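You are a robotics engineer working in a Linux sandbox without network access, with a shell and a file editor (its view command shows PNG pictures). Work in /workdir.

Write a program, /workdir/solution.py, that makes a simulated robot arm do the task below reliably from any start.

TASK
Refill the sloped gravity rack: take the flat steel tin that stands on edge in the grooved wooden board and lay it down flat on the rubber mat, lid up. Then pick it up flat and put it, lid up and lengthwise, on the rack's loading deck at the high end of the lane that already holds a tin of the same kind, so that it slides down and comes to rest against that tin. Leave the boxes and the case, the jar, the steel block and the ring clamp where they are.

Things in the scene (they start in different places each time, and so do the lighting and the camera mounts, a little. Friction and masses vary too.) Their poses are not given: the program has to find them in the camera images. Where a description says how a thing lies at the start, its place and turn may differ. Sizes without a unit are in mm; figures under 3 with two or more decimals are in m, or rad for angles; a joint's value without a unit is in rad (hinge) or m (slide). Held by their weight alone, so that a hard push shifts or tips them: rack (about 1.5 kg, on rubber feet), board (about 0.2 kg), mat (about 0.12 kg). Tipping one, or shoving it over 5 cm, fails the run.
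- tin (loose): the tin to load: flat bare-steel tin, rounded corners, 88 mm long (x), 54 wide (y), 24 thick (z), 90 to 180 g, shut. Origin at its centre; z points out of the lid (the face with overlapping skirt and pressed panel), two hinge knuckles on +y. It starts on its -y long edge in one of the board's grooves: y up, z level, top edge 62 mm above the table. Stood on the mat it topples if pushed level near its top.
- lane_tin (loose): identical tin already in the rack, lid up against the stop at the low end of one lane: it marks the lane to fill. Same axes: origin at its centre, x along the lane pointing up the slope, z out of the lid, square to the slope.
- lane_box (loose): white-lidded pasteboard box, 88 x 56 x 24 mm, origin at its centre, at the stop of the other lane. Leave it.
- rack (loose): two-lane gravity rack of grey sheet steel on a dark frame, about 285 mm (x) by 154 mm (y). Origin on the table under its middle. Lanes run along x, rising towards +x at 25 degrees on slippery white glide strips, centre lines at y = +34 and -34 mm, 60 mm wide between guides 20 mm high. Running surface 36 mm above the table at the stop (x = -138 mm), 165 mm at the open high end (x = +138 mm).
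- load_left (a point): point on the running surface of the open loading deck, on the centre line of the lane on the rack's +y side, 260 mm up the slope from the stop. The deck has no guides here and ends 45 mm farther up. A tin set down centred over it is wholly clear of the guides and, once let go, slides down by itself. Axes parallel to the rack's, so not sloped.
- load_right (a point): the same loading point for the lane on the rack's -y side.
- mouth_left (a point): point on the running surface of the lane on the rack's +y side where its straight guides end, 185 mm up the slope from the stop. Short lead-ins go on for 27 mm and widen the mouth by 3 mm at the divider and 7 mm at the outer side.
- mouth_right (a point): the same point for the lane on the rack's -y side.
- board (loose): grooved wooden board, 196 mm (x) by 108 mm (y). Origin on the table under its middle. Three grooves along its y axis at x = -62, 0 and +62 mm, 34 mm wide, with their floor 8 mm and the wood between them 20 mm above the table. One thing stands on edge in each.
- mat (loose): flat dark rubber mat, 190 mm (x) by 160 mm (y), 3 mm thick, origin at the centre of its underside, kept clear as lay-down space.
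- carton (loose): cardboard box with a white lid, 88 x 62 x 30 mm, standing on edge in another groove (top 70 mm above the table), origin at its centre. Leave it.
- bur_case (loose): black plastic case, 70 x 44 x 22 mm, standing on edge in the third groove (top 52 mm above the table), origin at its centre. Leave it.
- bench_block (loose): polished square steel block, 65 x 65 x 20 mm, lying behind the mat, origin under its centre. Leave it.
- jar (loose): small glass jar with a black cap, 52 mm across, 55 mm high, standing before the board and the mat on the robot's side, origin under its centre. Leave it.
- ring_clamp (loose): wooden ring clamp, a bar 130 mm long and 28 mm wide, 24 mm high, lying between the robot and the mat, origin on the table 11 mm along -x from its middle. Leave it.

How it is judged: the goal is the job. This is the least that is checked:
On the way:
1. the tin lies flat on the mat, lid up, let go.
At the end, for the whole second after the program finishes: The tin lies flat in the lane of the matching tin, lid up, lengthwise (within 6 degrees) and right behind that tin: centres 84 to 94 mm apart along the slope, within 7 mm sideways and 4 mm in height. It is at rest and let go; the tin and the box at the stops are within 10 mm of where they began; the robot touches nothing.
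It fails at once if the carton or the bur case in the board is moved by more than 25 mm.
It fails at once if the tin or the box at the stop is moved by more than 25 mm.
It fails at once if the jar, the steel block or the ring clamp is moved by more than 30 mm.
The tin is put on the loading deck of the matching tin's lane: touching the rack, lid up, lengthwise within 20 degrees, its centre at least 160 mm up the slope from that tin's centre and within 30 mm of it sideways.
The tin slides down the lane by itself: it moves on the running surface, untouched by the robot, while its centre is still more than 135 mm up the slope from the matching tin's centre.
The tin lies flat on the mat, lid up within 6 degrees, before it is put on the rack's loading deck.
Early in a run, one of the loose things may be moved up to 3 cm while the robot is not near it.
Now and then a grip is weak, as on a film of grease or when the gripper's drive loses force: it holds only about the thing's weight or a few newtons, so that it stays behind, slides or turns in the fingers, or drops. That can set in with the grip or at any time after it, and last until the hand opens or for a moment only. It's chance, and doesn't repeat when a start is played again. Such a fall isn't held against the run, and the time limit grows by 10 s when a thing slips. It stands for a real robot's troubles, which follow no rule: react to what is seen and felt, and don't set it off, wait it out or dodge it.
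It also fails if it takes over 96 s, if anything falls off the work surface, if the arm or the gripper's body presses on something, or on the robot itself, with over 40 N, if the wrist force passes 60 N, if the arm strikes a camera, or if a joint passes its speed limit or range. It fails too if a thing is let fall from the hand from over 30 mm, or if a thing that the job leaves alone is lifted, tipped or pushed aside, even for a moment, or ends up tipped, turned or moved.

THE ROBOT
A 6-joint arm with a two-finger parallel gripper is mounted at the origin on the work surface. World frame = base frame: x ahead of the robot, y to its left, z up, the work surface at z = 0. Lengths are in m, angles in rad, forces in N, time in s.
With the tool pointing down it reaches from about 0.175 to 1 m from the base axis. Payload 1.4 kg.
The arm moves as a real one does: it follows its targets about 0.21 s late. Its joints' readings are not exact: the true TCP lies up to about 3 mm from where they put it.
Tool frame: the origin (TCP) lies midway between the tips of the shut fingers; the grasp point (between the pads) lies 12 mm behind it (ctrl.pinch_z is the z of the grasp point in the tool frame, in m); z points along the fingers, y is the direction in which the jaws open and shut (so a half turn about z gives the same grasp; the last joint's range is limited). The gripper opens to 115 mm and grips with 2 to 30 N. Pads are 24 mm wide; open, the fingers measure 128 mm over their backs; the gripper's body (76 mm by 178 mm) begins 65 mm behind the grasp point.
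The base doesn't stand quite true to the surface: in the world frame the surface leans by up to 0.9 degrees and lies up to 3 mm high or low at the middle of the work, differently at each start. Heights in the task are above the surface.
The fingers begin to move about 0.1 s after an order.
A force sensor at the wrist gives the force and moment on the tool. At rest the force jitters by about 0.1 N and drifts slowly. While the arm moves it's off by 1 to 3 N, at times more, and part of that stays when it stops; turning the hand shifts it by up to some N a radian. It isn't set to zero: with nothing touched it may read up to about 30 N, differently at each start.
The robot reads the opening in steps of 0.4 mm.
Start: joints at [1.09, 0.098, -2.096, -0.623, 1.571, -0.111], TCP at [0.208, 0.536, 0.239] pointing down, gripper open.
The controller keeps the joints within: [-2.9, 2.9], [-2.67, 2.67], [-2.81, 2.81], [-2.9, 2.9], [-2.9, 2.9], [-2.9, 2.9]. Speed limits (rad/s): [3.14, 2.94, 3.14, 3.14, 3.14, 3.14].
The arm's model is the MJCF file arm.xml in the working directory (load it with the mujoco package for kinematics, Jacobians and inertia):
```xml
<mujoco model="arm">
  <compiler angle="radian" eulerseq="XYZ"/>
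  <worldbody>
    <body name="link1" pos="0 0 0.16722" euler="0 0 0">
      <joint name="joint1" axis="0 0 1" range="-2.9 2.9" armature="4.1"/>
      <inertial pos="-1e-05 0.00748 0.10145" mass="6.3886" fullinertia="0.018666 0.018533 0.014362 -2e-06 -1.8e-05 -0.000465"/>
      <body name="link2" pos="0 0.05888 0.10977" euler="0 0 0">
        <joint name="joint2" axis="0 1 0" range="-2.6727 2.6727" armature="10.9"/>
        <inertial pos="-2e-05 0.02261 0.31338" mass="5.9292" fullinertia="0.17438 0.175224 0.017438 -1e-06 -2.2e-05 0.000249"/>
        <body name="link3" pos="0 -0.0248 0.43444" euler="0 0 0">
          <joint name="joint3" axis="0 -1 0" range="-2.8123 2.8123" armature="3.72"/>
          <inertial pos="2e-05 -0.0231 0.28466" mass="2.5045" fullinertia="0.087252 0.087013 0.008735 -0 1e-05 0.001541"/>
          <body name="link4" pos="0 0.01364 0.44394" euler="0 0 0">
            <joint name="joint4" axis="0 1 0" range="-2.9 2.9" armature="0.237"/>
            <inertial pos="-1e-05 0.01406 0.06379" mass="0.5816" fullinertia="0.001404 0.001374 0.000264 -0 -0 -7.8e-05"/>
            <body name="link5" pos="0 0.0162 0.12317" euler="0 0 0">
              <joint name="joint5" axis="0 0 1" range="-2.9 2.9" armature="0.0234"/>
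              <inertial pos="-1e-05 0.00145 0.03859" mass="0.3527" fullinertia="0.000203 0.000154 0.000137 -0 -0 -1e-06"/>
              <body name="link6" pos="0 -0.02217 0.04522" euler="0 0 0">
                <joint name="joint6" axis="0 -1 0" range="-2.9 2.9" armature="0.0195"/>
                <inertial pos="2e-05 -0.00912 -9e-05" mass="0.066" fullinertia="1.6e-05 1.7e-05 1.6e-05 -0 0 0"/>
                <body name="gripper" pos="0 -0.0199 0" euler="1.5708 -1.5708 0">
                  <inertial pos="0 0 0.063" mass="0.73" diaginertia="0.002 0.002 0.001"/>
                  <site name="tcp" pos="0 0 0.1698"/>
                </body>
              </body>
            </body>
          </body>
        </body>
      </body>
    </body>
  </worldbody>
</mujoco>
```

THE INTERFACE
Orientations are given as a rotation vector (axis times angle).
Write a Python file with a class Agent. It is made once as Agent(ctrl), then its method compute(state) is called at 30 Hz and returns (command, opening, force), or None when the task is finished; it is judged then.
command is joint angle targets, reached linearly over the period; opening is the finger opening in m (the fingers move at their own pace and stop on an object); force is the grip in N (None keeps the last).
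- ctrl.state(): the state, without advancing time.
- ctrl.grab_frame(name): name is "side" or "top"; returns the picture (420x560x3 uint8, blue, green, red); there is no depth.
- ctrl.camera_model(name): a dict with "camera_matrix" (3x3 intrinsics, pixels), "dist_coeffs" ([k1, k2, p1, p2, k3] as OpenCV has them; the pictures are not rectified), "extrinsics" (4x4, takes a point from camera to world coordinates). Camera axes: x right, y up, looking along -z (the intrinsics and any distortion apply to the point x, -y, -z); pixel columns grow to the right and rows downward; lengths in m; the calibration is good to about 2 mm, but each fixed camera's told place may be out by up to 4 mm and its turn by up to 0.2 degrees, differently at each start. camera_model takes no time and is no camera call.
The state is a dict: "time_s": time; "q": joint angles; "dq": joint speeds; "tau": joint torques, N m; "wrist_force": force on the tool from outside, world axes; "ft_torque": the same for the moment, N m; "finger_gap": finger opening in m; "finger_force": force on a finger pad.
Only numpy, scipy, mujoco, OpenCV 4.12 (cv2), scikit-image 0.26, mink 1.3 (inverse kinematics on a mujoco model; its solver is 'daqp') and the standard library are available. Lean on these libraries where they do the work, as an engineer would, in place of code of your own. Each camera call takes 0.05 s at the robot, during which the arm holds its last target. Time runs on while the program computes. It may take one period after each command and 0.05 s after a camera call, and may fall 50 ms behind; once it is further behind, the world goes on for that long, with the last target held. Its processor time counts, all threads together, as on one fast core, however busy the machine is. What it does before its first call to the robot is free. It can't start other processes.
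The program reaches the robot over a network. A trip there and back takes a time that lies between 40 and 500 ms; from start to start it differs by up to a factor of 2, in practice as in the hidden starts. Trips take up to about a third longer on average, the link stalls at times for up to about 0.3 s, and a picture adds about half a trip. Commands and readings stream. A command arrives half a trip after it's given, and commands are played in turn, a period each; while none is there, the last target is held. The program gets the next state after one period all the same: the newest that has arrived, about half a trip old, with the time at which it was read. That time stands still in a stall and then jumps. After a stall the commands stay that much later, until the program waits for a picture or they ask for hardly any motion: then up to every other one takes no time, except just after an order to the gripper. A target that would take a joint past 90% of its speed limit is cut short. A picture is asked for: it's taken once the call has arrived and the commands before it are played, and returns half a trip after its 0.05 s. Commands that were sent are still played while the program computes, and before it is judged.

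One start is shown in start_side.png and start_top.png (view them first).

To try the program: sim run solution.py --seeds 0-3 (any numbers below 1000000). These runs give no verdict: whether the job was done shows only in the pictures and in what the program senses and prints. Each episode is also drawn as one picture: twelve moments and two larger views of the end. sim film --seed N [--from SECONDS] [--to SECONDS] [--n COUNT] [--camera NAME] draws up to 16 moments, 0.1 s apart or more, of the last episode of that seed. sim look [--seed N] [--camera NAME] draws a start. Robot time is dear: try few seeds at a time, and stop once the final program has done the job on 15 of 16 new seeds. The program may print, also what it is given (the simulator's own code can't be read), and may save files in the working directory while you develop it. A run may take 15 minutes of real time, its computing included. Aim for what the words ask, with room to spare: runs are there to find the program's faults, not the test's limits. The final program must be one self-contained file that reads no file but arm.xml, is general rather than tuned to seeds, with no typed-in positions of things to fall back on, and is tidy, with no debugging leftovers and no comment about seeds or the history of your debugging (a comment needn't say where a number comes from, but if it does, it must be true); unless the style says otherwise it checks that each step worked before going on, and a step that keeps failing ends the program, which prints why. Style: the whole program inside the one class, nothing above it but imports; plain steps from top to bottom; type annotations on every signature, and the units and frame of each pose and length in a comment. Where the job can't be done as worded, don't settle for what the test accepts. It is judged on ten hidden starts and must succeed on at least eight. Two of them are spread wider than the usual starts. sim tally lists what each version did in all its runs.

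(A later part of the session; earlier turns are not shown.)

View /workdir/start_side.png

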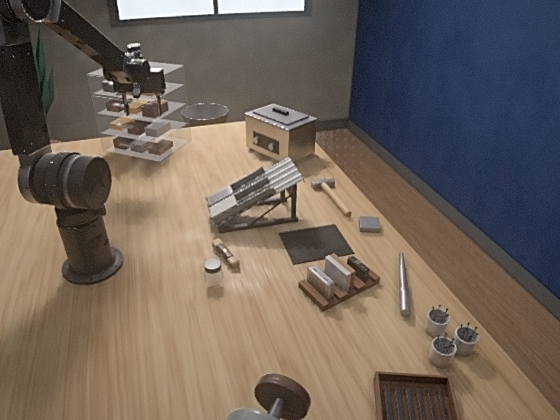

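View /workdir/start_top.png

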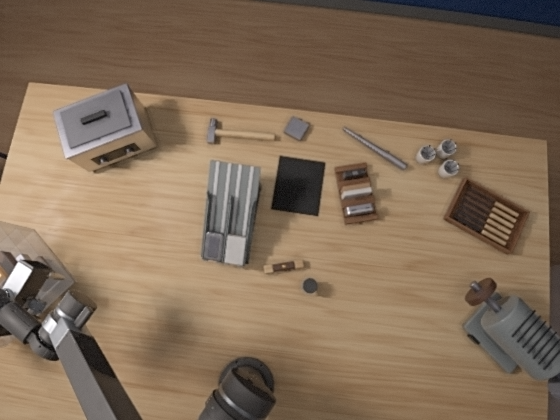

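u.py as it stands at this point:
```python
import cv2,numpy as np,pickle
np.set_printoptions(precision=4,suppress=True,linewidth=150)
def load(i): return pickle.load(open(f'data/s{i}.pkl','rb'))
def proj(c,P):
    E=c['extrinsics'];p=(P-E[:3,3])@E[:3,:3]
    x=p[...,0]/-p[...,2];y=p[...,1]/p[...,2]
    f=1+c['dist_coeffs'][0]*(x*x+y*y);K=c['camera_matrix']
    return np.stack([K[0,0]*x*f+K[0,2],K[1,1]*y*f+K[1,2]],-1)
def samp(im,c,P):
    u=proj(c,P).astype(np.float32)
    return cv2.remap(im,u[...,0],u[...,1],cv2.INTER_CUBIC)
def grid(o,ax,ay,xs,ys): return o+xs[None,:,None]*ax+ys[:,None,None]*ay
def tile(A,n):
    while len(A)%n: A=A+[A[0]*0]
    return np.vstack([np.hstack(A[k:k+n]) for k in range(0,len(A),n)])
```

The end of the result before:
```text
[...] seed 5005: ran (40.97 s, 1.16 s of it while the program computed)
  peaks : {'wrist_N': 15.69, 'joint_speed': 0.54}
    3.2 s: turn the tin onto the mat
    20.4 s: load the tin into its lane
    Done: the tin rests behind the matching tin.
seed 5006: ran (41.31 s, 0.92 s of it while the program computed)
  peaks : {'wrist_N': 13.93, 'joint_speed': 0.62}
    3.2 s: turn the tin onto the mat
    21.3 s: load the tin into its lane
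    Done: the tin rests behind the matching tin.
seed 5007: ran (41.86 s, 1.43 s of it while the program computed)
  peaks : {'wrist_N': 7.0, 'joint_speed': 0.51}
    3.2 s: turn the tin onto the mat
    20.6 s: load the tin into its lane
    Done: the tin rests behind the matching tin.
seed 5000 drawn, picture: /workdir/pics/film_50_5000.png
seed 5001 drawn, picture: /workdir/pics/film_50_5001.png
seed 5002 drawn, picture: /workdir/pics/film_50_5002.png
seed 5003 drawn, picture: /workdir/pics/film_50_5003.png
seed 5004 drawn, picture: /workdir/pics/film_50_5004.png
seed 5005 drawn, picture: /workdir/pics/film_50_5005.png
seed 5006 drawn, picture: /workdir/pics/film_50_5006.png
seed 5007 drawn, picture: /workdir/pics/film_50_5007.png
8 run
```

```bash
cd /workdir; sim run solution.py --seeds 5008-5015 | sed 's/(forces smoothed.*limit)//' | grep -v 'printed:\|drawn'
mkdir -p fin; for s in $(seq 5000 5015); do f=$(sim look --seed $s --camera top | awk '{print $2}'); cp $f fin/$s.png; done
python - <<'E'
from u import *
import glob
A=[]
for s in range(5000,5016):
    e=cv2.imread(glob.glob(f'pics/film_*_{s}.png')[0])[675:,:600];b=cv2.resize(cv2.imread(f'fin/{s}.png'),(600,450),interpolation=cv2.INTER_CUBIC)
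    d=np.clip(128+1.5*(e.astype(int)-b),0,255).astype(np.uint8)
    for im in (e,d):
        im=im[115:345,110:470].copy();cv2.putText(im,str(s),(3,14),0,.5,(255,0,0),1);A.append(cv2.resize(im,None,fx=1.35,fy=1.35,interpolation=cv2.INTER_CUBIC))
cv2.imwrite('z.png',tile(A[:16],4));cv2.imwrite('z2.png',tile(A[16:],4))
E
```

View /workdir/z.png

View /workdir/z2.png

```text
seed 5008: ran (40.78 s, 0.94 s of it while the program computed)
  peaks : {'wrist_N': 14.32, 'joint_speed': 0.65}
    3.0 s: turn the tin onto the mat
    20.4 s: load the tin into its lane
    Done: the tin rests behind the matching tin.
seed 5009: ran (41.65 s, 0.92 s of it while the program computed)
  peaks : {'wrist_N': 13.85, 'joint_speed': 0.61}
    3.2 s: turn the tin onto the mat
    21.1 s: load the tin into its lane
    Done: the tin rests behind the matching tin.
seed 5010: ran (39.94 s, 1.03 s of it while the program computed)
  peaks : {'wrist_N': 14.4, 'joint_speed': 0.64}
    3.2 s: turn the tin onto the mat
    19.5 s: load the tin into its lane
    Done: the tin rests behind the matching tin.
seed 5011: ran (41.01 s, 1.02 s of it while the program computed)
  peaks : {'wrist_N': 19.61, 'joint_speed': 0.63}
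    3.2 s: turn the tin onto the mat
    20.3 s: load the tin into its lane
    Done: the tin rests behind the matching tin.
seed 5012: ran (39.31 s, 1.2 s of it while the program computed)
  peaks : {'wrist_N': 13.58, 'joint_speed': 0.65}
    3.2 s: turn the tin onto the mat
    20.1 s: load the tin into its lane
    Done: the tin rests behind the matching tin.
seed 5013: ran (42.13 s, 0.99 s of it while the program computed)
  peaks : {'wrist_N': 13.7, 'joint_speed': 0.58}
    3.1 s: turn the tin onto the mat
    21.2 s: load the tin into its lane
    Done: the tin rests behind the matching tin.
seed 5014: ran (44.38 s, 0.86 s of it while the program computed)
  peaks : {'wrist_N': 14.37, 'joint_speed': 0.66}
    3.1 s: turn the tin onto the mat
    22.2 s: load the tin into its lane
    Done: the tin rests behind the matching tin.
seed 5015: ran (42.8 s, 1.07 s of it while the program computed)
  peaks : {'wrist_N': 13.77, 'joint_speed': 0.64}
    3.1 s: turn the tin onto the mat
    21.6 s: load the tin into its lane
    Done: the tin rests behind the matching tin.
8 run
```

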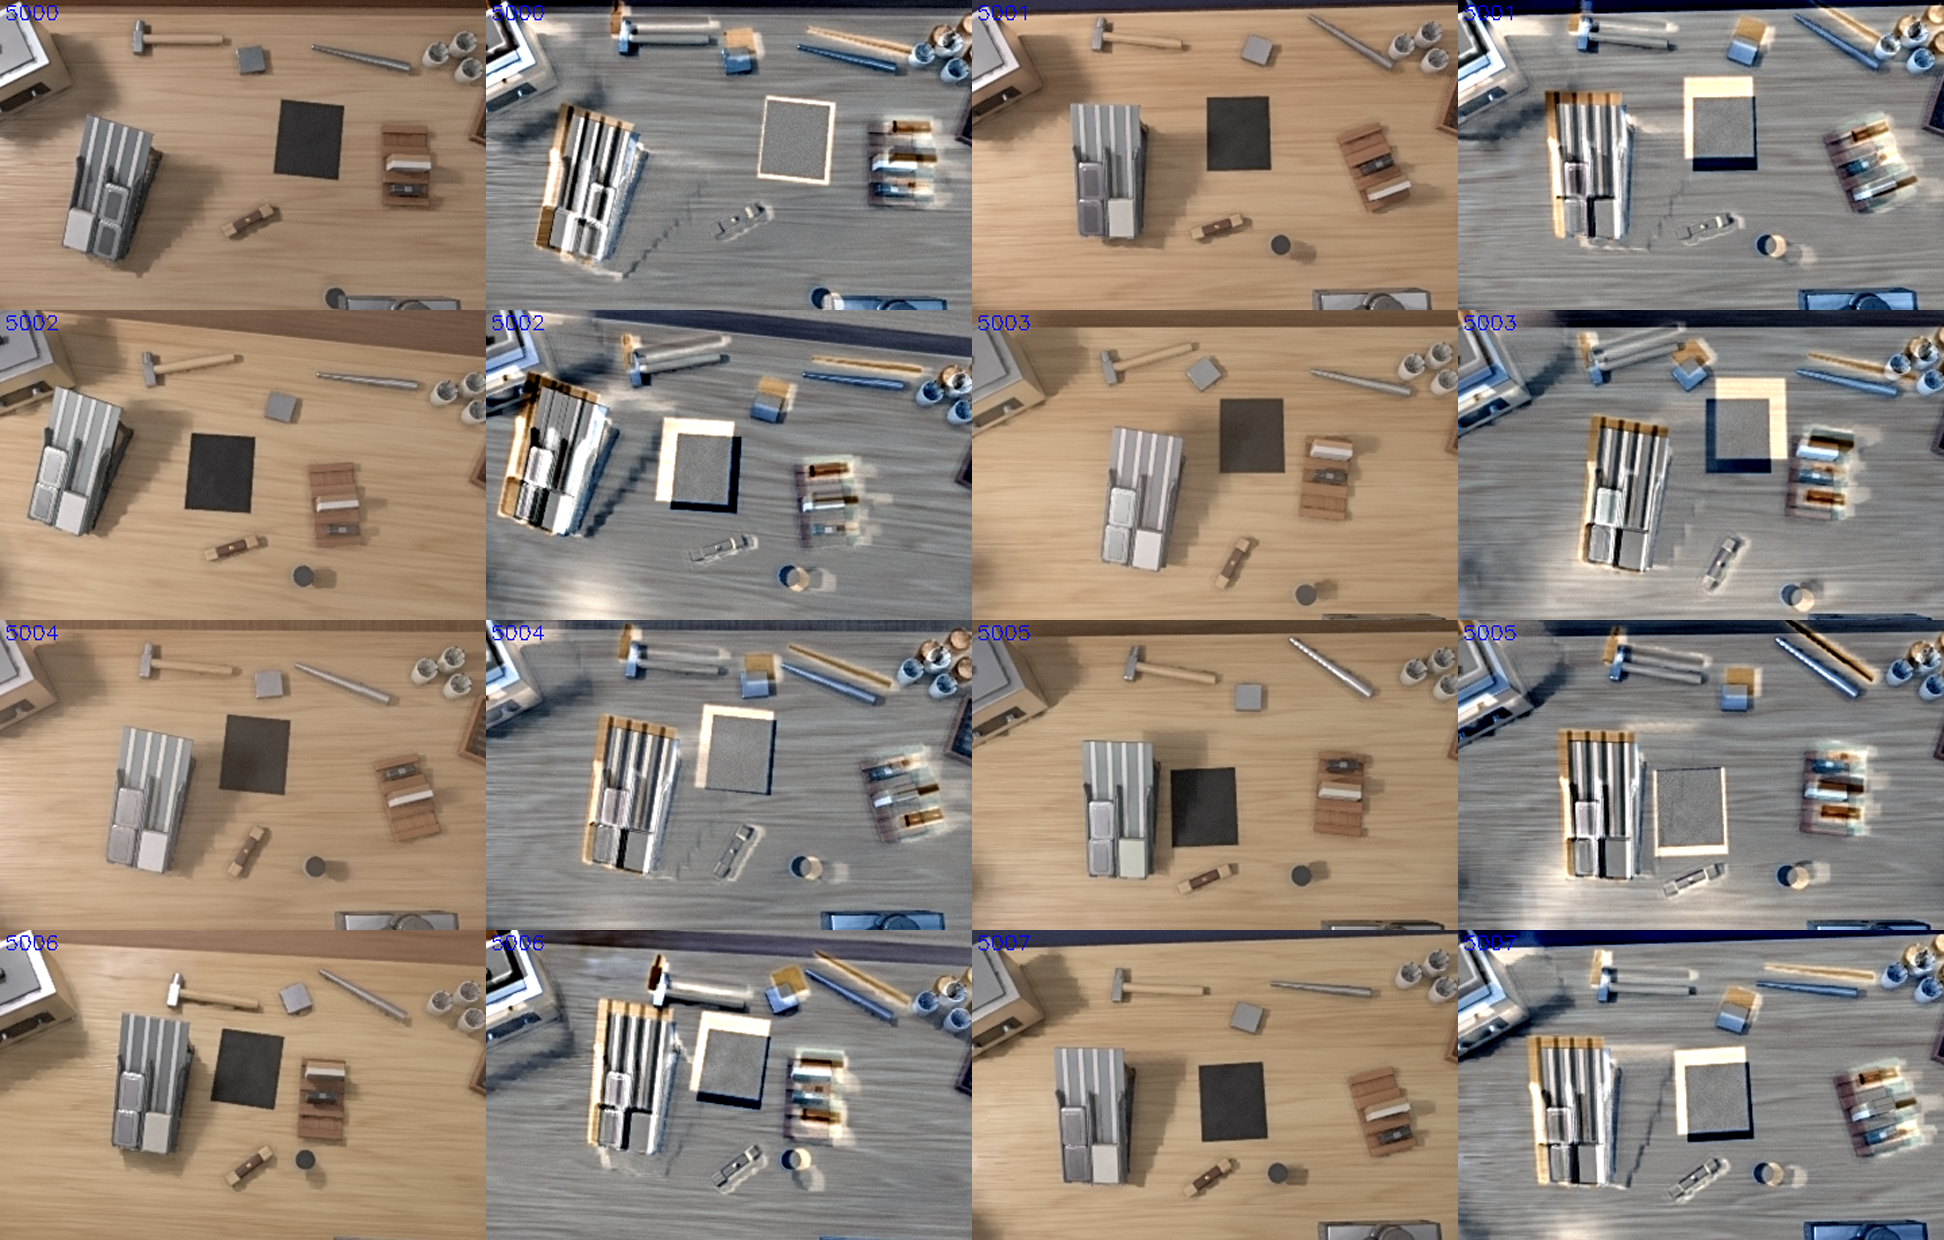

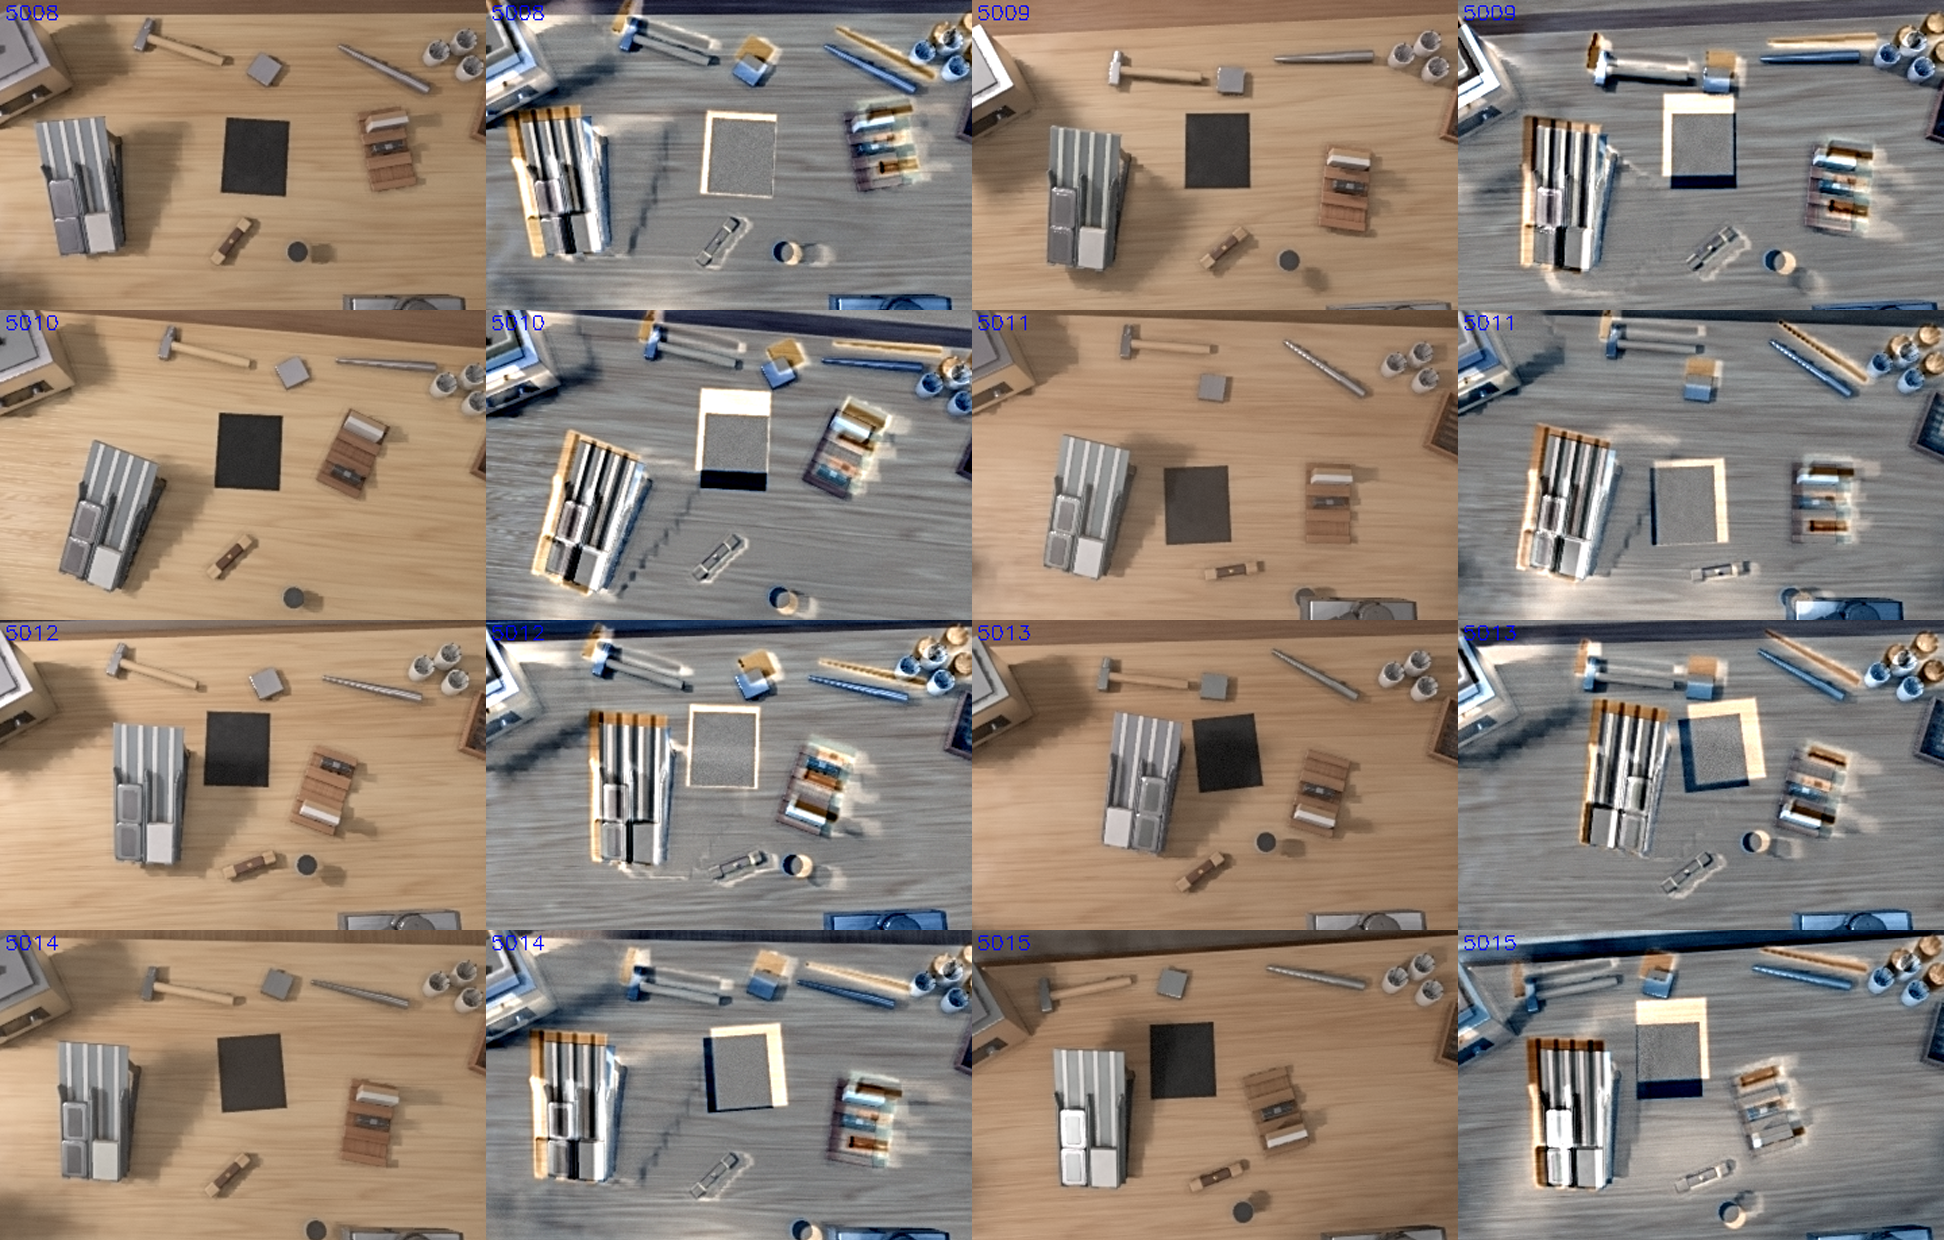

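```bash
cd /workdir; python - <<'E'
from u import *
import glob
c=load(0)['cam']['top'];A=[];sf=cv2.SIFT_create()
for s in range(5000,5016):
    e=cv2.imread(glob.glob(f'pics/film_*_{s}.png')[0])[675:,:600];b=cv2.undistort(cv2.imread(f'fin/{s}.png'),c['camera_matrix'],c['dist_coeffs'])
    k1,d1=sf.detectAndCompute(b,None);k2,d2=sf.detectAndCompute(e,None)
    m=[x for x,y in cv2.BFMatcher().knnMatch(d1,d2,2) if x.distance<.75*y.distance]
    H,_=cv2.estimateAffinePartial2D(np.float32([k1[x.queryIdx].pt for x in m]),np.float32([k2[x.trainIdx].pt for x in m]),ransacReprojThreshold=1)
    d=np.clip(128+1.5*(e.astype(int)-cv2.warpAffine(b,H,(600,450),flags=2)),0,255).astype(np.uint8)[115:345,110:470].copy()
    cv2.putText(d,str(s),(3,14),0,.5,(255,0,0),1);A.append(cv2.resize(d,None,fx=1.35,fy=1.35))
cv2.imwrite('z.png',tile(A,4))
E
sim tally | tail -25; wc -l solution.py
```

View /workdir/z.png

```text
version 1, cap.py: 12 runs, on seeds 0-11; peak wrist force 0 N, highest fall 0 mm, largest shift of a thing to be left alone 0 mm
version 2, dev.py: 1 runs, on seeds 3; peak wrist force 37 N, highest fall 6 mm, largest shift of a thing to be left alone 3 mm
version 3, dev.py: 4 runs, on seeds 6-9; peak wrist force 38 N, highest fall 5 mm, largest shift of a thing to be left alone 3 mm
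version 4, dev.py: 2 runs, on seeds 9-10; peak wrist force 26 N, highest fall 6 mm, largest shift of a thing to be left alone 3 mm
version 5, dev.py: 4 runs, on seeds 0-2,4; peak wrist force 3 N, highest fall 0 mm, largest shift of a thing to be left alone 0 mm
version 6, dev.py: 4 runs, on seeds 0-2,4; peak wrist force 24 N, highest fall 132 mm, largest shift of a thing to be left alone 3 mm
version 7, dev.py: 1 runs, on seeds 11; peak wrist force 34 N, highest fall 5 mm, largest shift of a thing to be left alone 3 mm
version 8, dev.py: 8 runs, on seeds 100-107; peak wrist force 33 N, highest fall 6 mm, largest shift of a thing to be left alone 3 mm
version 9, dev.py: 6 runs, on seeds 103,105,207,219-220,224; peak wrist force 16 N, highest fall 6 mm, largest shift of a thing to be left alone 3 mm
version 10, solution.py as it stands: 16 runs, on seeds 5000-5015; peak wrist force 34 N, highest fall 6 mm, largest shift of a thing to be left alone 3 mm
955 solution.py
```

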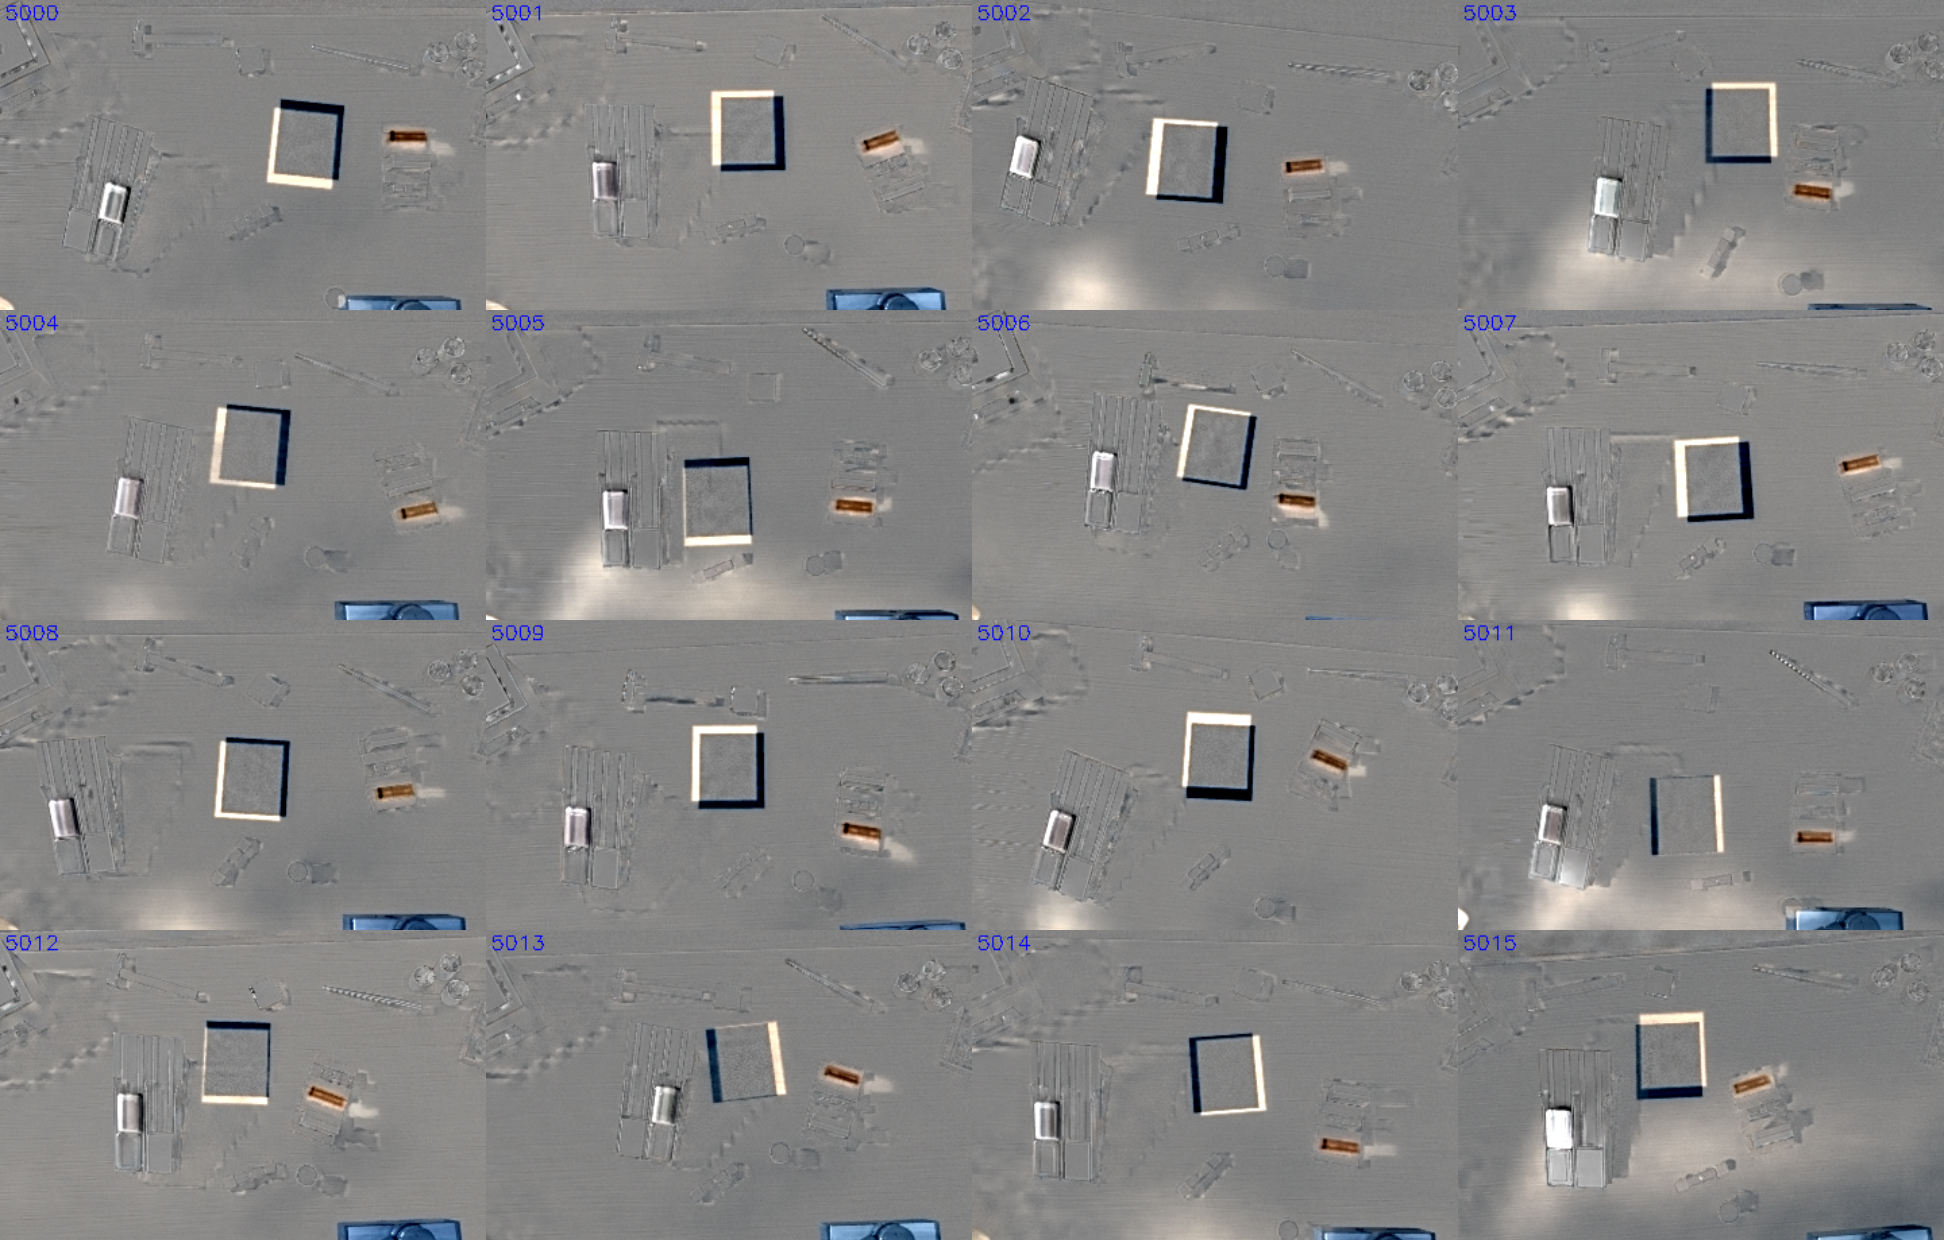

